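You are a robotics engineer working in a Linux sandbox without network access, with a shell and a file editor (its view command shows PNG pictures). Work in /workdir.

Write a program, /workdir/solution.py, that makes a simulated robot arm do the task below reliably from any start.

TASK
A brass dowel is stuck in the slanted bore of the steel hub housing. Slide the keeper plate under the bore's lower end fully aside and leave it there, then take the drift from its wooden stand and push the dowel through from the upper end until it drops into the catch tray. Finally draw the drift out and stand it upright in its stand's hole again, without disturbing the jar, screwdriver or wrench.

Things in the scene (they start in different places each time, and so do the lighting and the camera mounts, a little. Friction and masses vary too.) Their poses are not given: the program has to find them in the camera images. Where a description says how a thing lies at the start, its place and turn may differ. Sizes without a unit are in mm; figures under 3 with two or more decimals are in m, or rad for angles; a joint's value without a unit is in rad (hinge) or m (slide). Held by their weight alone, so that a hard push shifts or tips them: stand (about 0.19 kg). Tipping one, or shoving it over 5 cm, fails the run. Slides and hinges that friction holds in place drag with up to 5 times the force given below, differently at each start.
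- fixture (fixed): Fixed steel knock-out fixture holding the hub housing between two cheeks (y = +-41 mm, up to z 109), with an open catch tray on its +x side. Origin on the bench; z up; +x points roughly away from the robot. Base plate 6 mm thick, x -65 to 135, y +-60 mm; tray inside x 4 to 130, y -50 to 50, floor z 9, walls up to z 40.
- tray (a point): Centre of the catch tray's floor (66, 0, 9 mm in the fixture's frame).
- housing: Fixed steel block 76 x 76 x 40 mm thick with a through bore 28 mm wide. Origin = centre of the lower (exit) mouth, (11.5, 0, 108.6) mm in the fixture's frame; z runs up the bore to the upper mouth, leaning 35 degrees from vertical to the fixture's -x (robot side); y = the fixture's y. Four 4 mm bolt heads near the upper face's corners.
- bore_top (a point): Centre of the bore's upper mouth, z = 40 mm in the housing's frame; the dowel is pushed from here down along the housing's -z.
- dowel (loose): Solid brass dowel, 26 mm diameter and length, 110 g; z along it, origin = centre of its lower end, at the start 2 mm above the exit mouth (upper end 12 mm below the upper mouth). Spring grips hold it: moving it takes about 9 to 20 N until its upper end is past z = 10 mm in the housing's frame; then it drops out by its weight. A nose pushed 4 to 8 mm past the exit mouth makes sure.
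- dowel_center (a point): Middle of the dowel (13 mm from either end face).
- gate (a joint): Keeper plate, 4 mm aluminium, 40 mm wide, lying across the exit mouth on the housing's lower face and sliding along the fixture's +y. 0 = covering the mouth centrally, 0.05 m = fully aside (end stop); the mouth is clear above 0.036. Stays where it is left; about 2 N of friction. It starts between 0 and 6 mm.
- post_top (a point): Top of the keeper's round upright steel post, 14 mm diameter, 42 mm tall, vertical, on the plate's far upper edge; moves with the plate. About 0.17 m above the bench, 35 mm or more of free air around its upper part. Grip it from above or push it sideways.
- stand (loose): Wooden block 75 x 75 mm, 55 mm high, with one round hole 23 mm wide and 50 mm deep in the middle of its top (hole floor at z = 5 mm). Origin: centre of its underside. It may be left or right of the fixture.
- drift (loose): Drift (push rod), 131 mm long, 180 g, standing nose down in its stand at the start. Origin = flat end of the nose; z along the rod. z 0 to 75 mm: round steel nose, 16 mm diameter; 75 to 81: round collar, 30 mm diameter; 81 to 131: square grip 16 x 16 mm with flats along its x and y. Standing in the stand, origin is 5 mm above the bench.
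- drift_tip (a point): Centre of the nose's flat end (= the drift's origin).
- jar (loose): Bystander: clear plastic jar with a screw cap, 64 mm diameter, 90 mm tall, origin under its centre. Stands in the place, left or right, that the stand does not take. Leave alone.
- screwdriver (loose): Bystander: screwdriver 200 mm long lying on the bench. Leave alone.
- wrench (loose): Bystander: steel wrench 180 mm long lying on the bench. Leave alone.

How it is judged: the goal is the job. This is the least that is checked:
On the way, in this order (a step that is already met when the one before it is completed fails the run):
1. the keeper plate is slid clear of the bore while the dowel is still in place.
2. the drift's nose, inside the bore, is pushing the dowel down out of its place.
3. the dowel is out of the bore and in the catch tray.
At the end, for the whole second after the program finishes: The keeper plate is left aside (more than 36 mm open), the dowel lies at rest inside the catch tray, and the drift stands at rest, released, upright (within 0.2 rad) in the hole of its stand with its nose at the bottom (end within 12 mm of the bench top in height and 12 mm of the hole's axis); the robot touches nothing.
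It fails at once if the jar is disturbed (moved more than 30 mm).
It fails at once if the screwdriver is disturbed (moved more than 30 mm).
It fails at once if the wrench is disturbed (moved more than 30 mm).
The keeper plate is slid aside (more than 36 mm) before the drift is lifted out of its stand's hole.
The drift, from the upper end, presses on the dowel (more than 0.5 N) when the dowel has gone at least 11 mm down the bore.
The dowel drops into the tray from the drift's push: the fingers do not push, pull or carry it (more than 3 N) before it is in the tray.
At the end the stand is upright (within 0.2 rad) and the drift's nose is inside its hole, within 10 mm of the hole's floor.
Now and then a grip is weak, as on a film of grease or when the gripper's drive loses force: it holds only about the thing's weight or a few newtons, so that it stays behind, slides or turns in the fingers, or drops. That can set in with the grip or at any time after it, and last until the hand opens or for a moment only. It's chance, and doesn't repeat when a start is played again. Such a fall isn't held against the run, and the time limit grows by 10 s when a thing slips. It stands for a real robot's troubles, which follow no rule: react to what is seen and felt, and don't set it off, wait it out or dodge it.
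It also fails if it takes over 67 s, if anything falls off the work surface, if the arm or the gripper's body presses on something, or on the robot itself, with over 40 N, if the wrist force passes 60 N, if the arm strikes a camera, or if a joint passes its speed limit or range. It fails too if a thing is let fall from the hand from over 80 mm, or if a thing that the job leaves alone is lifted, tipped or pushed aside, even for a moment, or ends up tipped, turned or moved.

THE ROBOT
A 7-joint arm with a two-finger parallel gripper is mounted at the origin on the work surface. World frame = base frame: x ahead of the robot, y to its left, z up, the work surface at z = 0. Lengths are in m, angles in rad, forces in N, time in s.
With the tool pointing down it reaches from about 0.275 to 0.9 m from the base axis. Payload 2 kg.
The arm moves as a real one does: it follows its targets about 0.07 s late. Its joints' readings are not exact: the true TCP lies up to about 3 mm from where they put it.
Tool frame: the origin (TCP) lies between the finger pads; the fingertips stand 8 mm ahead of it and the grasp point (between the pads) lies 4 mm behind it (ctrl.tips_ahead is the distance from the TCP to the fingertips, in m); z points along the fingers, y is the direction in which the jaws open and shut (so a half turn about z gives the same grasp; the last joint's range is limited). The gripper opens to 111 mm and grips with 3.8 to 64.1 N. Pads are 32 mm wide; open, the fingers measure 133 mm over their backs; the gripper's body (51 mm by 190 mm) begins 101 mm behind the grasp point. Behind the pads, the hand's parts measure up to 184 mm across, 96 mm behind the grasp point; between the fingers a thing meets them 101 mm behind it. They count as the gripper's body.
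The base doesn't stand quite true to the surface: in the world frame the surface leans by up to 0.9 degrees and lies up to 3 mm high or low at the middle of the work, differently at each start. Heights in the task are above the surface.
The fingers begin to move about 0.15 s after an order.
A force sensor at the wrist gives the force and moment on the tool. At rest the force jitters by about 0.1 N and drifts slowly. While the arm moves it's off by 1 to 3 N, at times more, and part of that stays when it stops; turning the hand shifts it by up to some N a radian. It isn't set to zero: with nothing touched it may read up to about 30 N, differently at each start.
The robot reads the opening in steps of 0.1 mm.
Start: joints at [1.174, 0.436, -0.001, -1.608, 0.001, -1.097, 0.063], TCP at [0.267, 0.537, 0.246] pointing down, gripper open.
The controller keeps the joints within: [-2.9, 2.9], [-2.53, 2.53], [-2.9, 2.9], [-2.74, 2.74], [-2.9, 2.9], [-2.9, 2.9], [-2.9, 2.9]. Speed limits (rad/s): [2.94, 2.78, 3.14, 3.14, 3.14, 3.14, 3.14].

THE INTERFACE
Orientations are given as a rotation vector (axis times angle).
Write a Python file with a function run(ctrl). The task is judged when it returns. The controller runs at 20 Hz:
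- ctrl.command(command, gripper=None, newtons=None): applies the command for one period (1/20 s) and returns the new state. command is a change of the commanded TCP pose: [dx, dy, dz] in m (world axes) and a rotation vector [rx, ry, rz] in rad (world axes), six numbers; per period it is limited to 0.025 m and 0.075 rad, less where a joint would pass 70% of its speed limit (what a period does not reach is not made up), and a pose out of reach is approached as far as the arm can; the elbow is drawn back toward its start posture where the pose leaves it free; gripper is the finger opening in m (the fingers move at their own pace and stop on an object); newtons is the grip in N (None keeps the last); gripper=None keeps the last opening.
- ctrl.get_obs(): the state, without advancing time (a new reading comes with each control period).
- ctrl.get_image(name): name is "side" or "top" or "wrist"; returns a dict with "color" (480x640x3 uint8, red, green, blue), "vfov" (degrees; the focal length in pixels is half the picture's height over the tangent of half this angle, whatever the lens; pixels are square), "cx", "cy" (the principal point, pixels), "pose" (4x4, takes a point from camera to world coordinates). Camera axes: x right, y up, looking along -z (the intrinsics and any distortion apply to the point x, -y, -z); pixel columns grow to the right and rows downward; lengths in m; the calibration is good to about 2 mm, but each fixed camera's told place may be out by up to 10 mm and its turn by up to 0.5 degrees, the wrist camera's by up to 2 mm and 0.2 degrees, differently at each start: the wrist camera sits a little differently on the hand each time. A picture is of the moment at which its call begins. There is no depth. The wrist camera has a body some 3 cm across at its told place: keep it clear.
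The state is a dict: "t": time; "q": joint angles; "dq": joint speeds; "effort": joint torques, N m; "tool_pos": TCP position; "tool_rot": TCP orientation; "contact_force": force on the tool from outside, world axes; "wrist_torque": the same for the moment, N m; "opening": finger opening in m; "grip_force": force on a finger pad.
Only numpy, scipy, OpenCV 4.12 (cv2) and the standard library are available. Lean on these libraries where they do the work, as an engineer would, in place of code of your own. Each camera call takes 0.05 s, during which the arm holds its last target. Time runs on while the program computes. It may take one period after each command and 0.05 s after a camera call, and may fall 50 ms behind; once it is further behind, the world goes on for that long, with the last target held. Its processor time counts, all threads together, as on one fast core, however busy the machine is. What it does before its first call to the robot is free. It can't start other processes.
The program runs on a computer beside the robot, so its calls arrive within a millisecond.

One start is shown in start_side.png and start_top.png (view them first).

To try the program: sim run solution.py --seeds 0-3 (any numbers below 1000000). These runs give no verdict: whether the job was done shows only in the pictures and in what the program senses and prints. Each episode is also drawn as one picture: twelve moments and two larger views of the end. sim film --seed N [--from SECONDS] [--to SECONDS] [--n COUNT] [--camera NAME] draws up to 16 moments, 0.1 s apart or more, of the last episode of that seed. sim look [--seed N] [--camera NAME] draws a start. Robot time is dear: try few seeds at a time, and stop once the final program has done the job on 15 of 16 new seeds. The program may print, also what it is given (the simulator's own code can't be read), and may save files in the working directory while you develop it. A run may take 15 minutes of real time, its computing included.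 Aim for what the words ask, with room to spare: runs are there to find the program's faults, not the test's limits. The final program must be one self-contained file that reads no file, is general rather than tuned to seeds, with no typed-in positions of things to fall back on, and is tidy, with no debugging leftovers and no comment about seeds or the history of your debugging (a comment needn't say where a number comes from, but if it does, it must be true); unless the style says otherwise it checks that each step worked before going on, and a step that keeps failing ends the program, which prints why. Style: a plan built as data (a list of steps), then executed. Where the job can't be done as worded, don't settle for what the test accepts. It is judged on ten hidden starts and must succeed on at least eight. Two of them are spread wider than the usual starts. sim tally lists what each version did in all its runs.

View /workdir/start_side.png

View /workdir/start_top.png

```bash
cd /workdir; ls -la; sim --help; sim run --help; sim look --help; sim film --help; nproc; python3 -c "import numpy,scipy,cv2;print(numpy.__version__,scipy.__version__,cv2.__version__)"; pip list 2>/dev/null
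```

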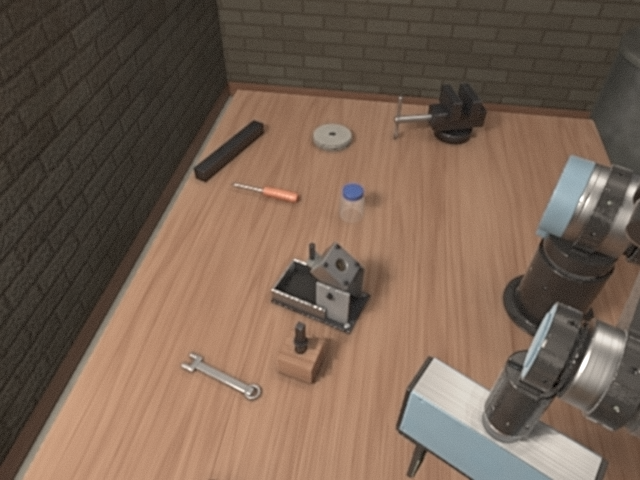

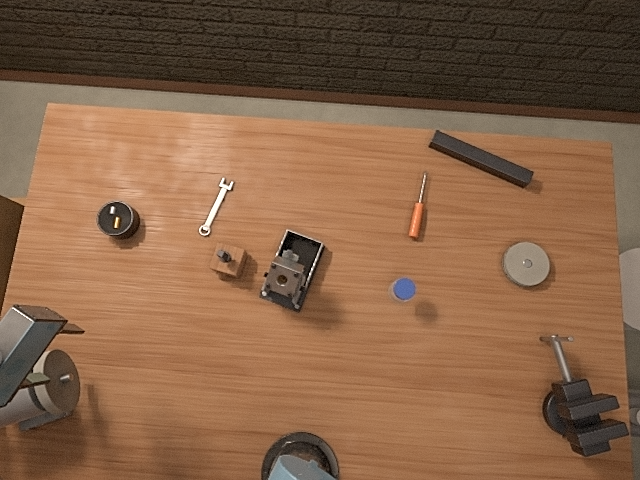

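```text
total 880
drwxr-xr-x  3 agent agent   4096 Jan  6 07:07 .
drwxr-xr-x 23 root  root    4096 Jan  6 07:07 ..
drwxr-xr-x  2 agent agent   4096 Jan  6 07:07 pics
-rw-r--r--  1 agent agent 429935 Jan  1  1970 start_side.png
-rw-r--r--  1 agent agent 456560 Jan  1  1970 start_top.png
usage: sim [-h] {run,look,film,tally} ...

positional arguments:
  {run,look,film,tally}

options:
  -h, --help            show this help message and exit
usage: sim run [-h] [--seeds SEEDS] [--film] program

positional arguments:
  program

options:
  -h, --help     show this help message and exit
  --seeds SEEDS
  --film
usage: sim look [-h] [--seed SEED] [--camera CAMERA]

options:
  -h, --help       show this help message and exit
  --seed SEED
  --camera CAMERA
usage: sim film [-h] [--seed SEED] [--from START] [--to STOP] [--n N]
                [--camera CAMERA]

options:
  -h, --help       show this help message and exit
  --seed SEED
  --from START
  --to STOP
  --n N
  --camera CAMERA
4
2.3.5 1.16.1 4.12.0
```

```bash
cd /workdir; for s in 0 1 2 3; do sim look --seed $s; done; sim look --seed 0 --camera wrist; ls pics; sim tally
```

```text
picture: /workdir/pics/look_1.png
picture: /workdir/pics/look_2.png
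picture: /workdir/pics/look_3.png
picture: /workdir/pics/look_4.png
picture: /workdir/pics/look_5.png
look_1.png
look_2.png
look_3.png
look_4.png
look_5.png
no runs yet
```

```bash
cd /workdir; python3 -c "
import cv2
for i in range(1,6): print(cv2.imread(f'pics/look_{i}.png').shape)"
```

View /workdir/pics/look_1.png

View /workdir/pics/look_5.png

```text
(480, 640, 3)
(480, 640, 3)
(480, 640, 3)
(480, 640, 3)
(480, 640, 3)
```

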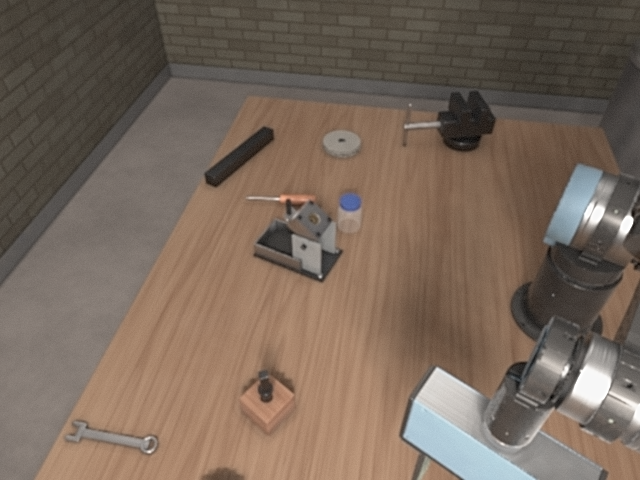

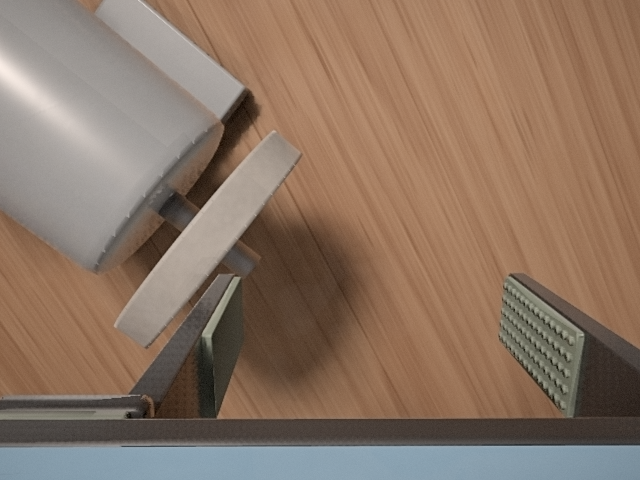

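```bash
cd /workdir; mkdir -p d; for s in $(seq 0 11); do for c in top side; do f=$(sim look --seed $s --camera $c | awk '{print $2}'); cp $f d/look_${c}_$s.png; done; done
python3 -c "
import cv2,numpy as np
for c in ['top','side']:
  I=[cv2.imread(f'd/look_{c}_{i}.png') for i in range(12)]
  cv2.imwrite(f'd/m_{c}.png',np.vstack([np.hstack(I[i*3:i*3+3]) for i in range(4)]))"
```

View /workdir/d/m_top.png

View /workdir/d/m_side.png

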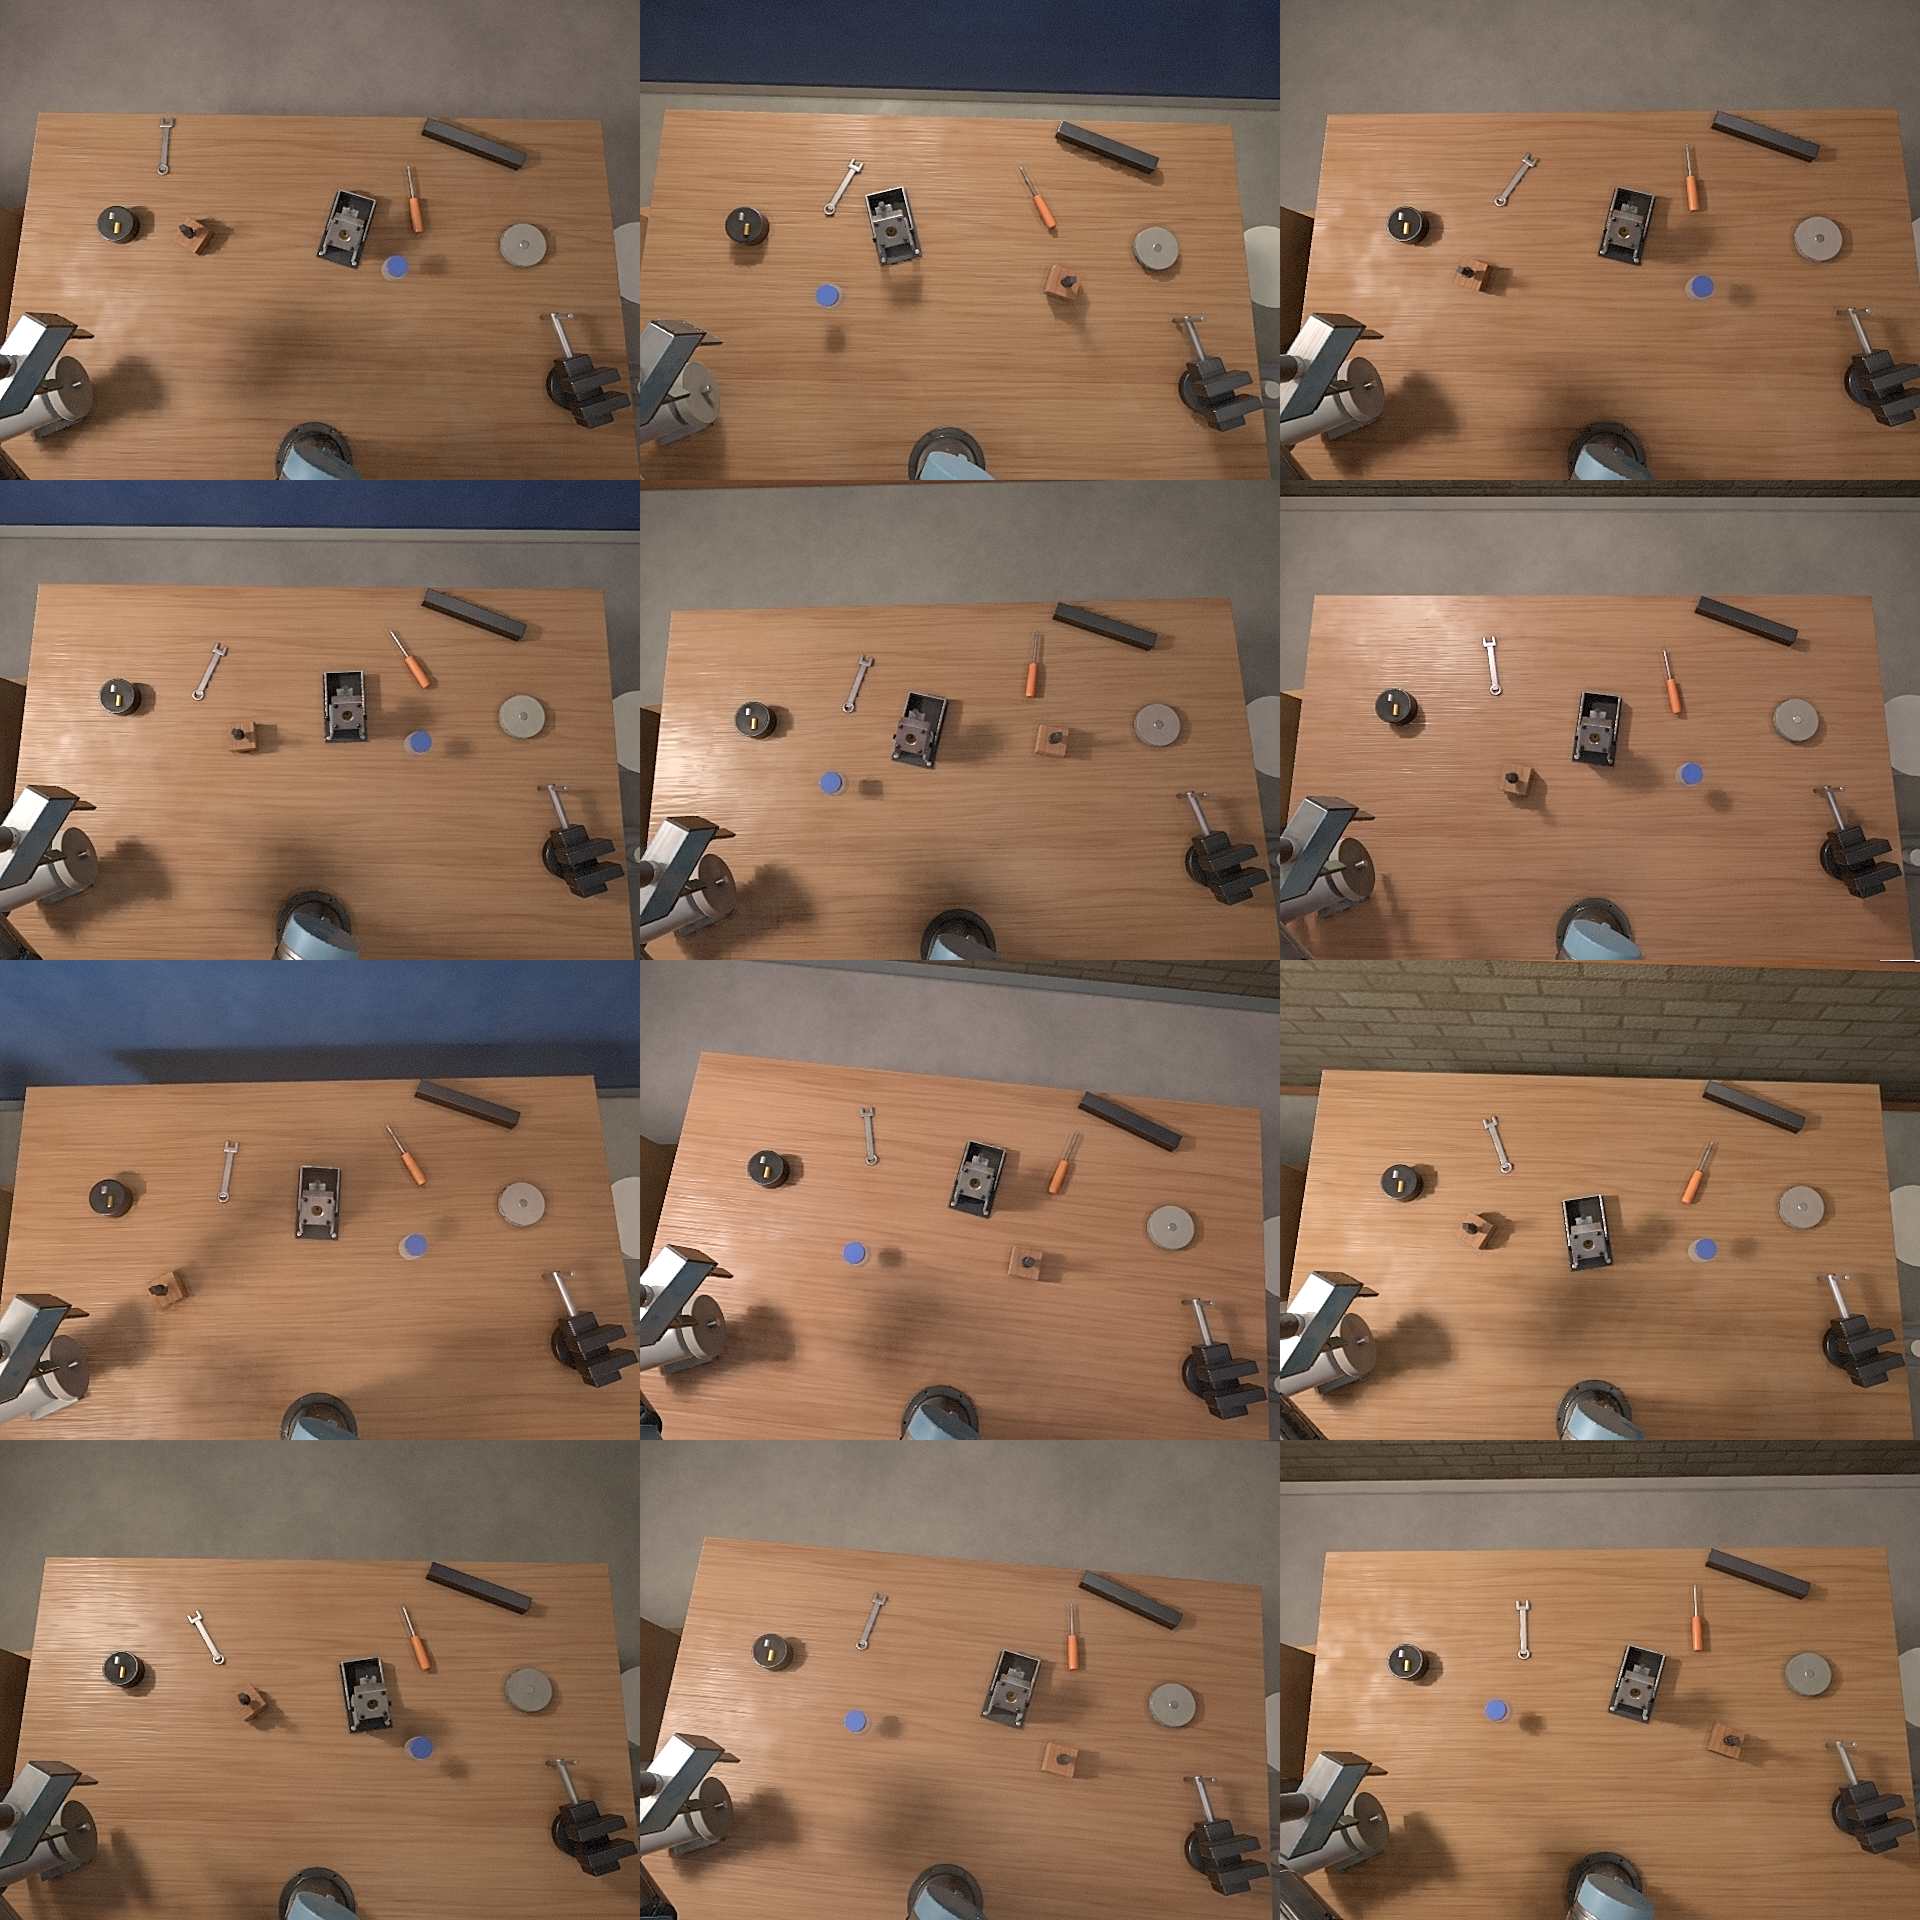

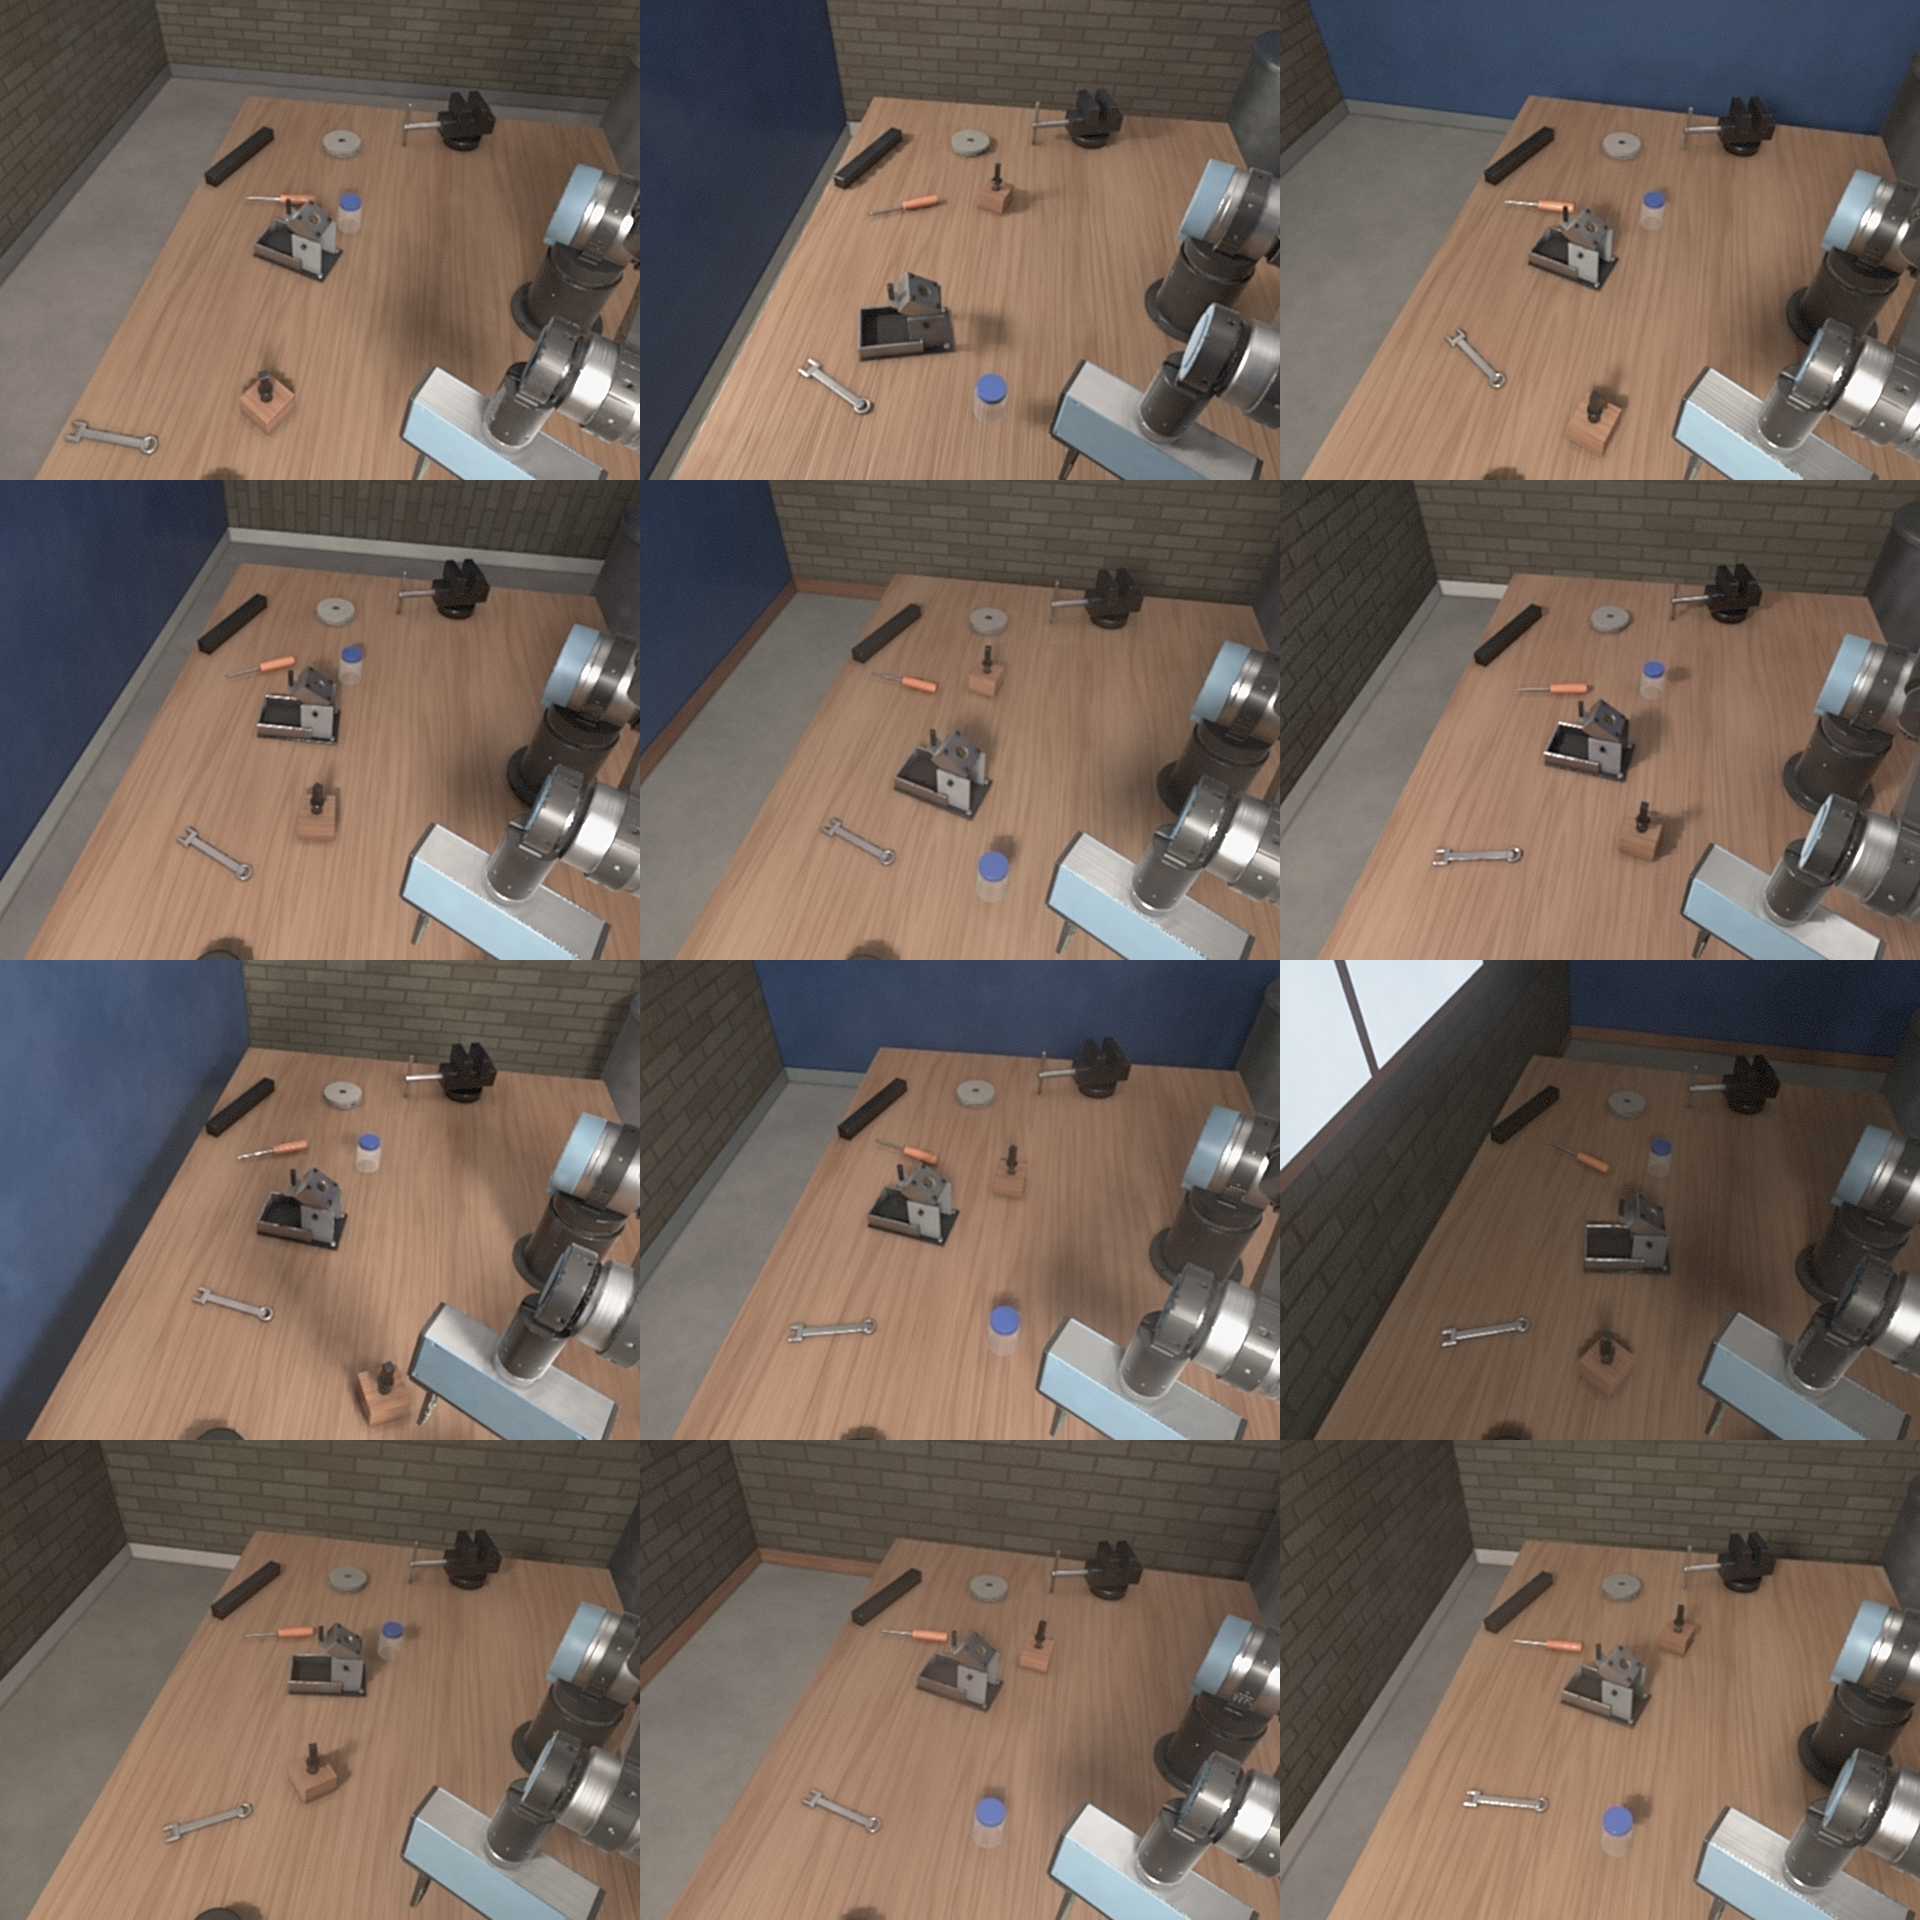

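```bash
cd /workdir; cat > probe0.py <<'E'
import numpy as np,pickle,os
np.set_printoptions(precision=4,suppress=True)
def run(ctrl):
    o=ctrl.get_obs();print(o, ctrl.tips_ahead,[a for a in dir(ctrl) if a[0]!='_'])
    D={'obs':o}
    for n in ['top','side','wrist']:
        im=ctrl.get_image(n);D[n]=im
        print(n,{k:v for k,v in im.items() if k!='color'})
    i=0
    while os.path.exists(f'd/p0_{i}.pkl'):i+=1
    pickle.dump(D,open(f'd/p0_{i}.pkl','wb'))
E
sim run probe0.py --seeds 0-1; ls d
```

```text
seed 0: ran (1.45 s)
  peaks (forces smoothed over 0.04 s; joint_speed as a share of its limit): {'wrist_N': 0.02, 'joint_speed': 0.0}
  printed:
    {'t': 0.0, 'q': array([ 1.1744,  0.4363, -0.0011, -1.609 ,  0.0007, -1.0971,  0.063 ]), 'dq': array([-0.0009, -0.0004, -0.0009, -0.0003,  0.0004,  0.0018, -0.    ]), 'effort': array([ -0.0831, -45.0653,  -2.1533,  13.8161,  -0.7232,  -0.0196,
             0.0037]), 'tool_pos': array([0.2665, 0.5371, 0.2462]), 'tool_rot': array([ 2.6697,  1.6553, -0.0012]), 'contact_force': array([  7.0222,  13.762 , -23.0684]), 'wrist_torque': array([ 0.3174, -0.4008, -0.1442]), 'grip_force': 0.0, 'opening': 0.11114199999999999} 0.008 ['MotionError', 'command', 'get_image', 'get_obs', 'tips_ahead']
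    top {'vfov': 55.58760965181936, 'cx': 321.83440849402456, 'cy': 240.26819781654405, 'pose': array([[ 0.008 ,  0.9821, -0.1884,  0.3457],
           [-0.9999,  0.0064, -0.0091, -0.0262],
           [-0.0078,  0.1885,  0.982 ,  1.2829],
           [ 0.    ,  0.    ,  0.    ,  1.    ]])}
    side {'vfov': 50.749067645698894, 'cx': 312.1988846608285, 'cy': 238.9809127605204, 'pose': array([[-0.9822,  0.1329, -0.133 ,  0.4132],
           [-0.188 , -0.6994,  0.6896,  0.7851],
           [-0.0014,  0.7023,  0.7119,  0.9466],
           [ 0.    ,  0.    ,  0.    ,  1.    ]])}
    wrist {'vfov': 52.963350500128186, 'cx': 318.7926158747942, 'cy': 245.28566550454576, 'pose': array([[ 0.8954,  0.4324,  0.1062,  0.2805],
           [-0.4453,  0.8699,  0.212 ,  0.6135],
           [-0.0007, -0.2371,  0.9715,  0.4347],
           [ 0.    ,  0.    ,  0.    ,  1.    ]])}
seed 1: ran (1.45 s)
  peaks (forces smoothed over 0.04 s; joint_speed as a share of its limit): {'wrist_N': 0.03, 'joint_speed': 0.0}
  printed:
    {'t': 0.0, 'q': array([ 1.1744,  0.437 , -0.0011, -1.6082,  0.0007, -1.0971,  0.063 ]), 'dq': array([-0.0008, -0.    ,  0.001 ,  0.0007,  0.0006,  0.0009,  0.0003]), 'effort': array([ -0.5007, -38.8454,  -2.2196,  15.2902,  -0.746 ,   0.0256,
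             0.0036]), 'tool_pos': array([0.2667, 0.5374, 0.2461]), 'tool_rot': array([ 2.6698,  1.6554, -0.0011]), 'contact_force': array([  2.1227, -12.9305,  -5.9434]), 'wrist_torque': array([-0.1343,  0.0509, -0.1731]), 'grip_force': 0.0, 'opening': 0.11114199999999999} 0.008 ['MotionError', 'command', 'get_image', 'get_obs', 'tips_ahead']
    top {'vfov': 55.58760965181936, 'cx': 321.83440849402456, 'cy': 240.26819781654405, 'pose': array([[ 0.0146,  0.9831, -0.1825,  0.3554],
           [-0.9996,  0.0188,  0.0216,  0.0077],
           [ 0.0247,  0.1821,  0.983 ,  1.2616],
           [ 0.    ,  0.    ,  0.    ,  1.    ]])}
    side {'vfov': 50.749067645698894, 'cx': 312.1988846608285, 'cy': 238.9809127605204, 'pose': array([[-0.9886,  0.1143, -0.0979,  0.4411],
           [-0.1499, -0.6932,  0.705 ,  0.7907],
           [ 0.0128,  0.7116,  0.7024,  0.9344],
           [ 0.    ,  0.    ,  0.    ,  1.    ]])}
    wrist {'vfov': 52.963350500128186, 'cx': 318.7926158747942, 'cy': 245.28566550454576, 'pose': array([[ 0.8954,  0.4324,  0.1062,  0.2806],
           [-0.4453,  0.87  ,  0.2119,  0.6139],
           [-0.0007, -0.237 ,  0.9715,  0.4346],
           [ 0.    ,  0.    ,  0.    ,  1.    ]])}
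2 run
look_side_0.png
look_side_1.png
look_side_10.png
look_side_11.png
look_side_2.png
look_side_3.png
look_side_4.png
look_side_5.png
look_side_6.png
look_side_7.png
look_side_8.png
look_side_9.png
look_top_0.png
look_top_1.png
look_top_10.png
look_top_11.png
look_top_2.png
look_top_3.png
look_top_4.png
look_top_5.png
look_top_6.png
look_top_7.png
look_top_8.png
look_top_9.png
m_side.png
m_top.png
p0_0.pkl
p0_1.pkl
```

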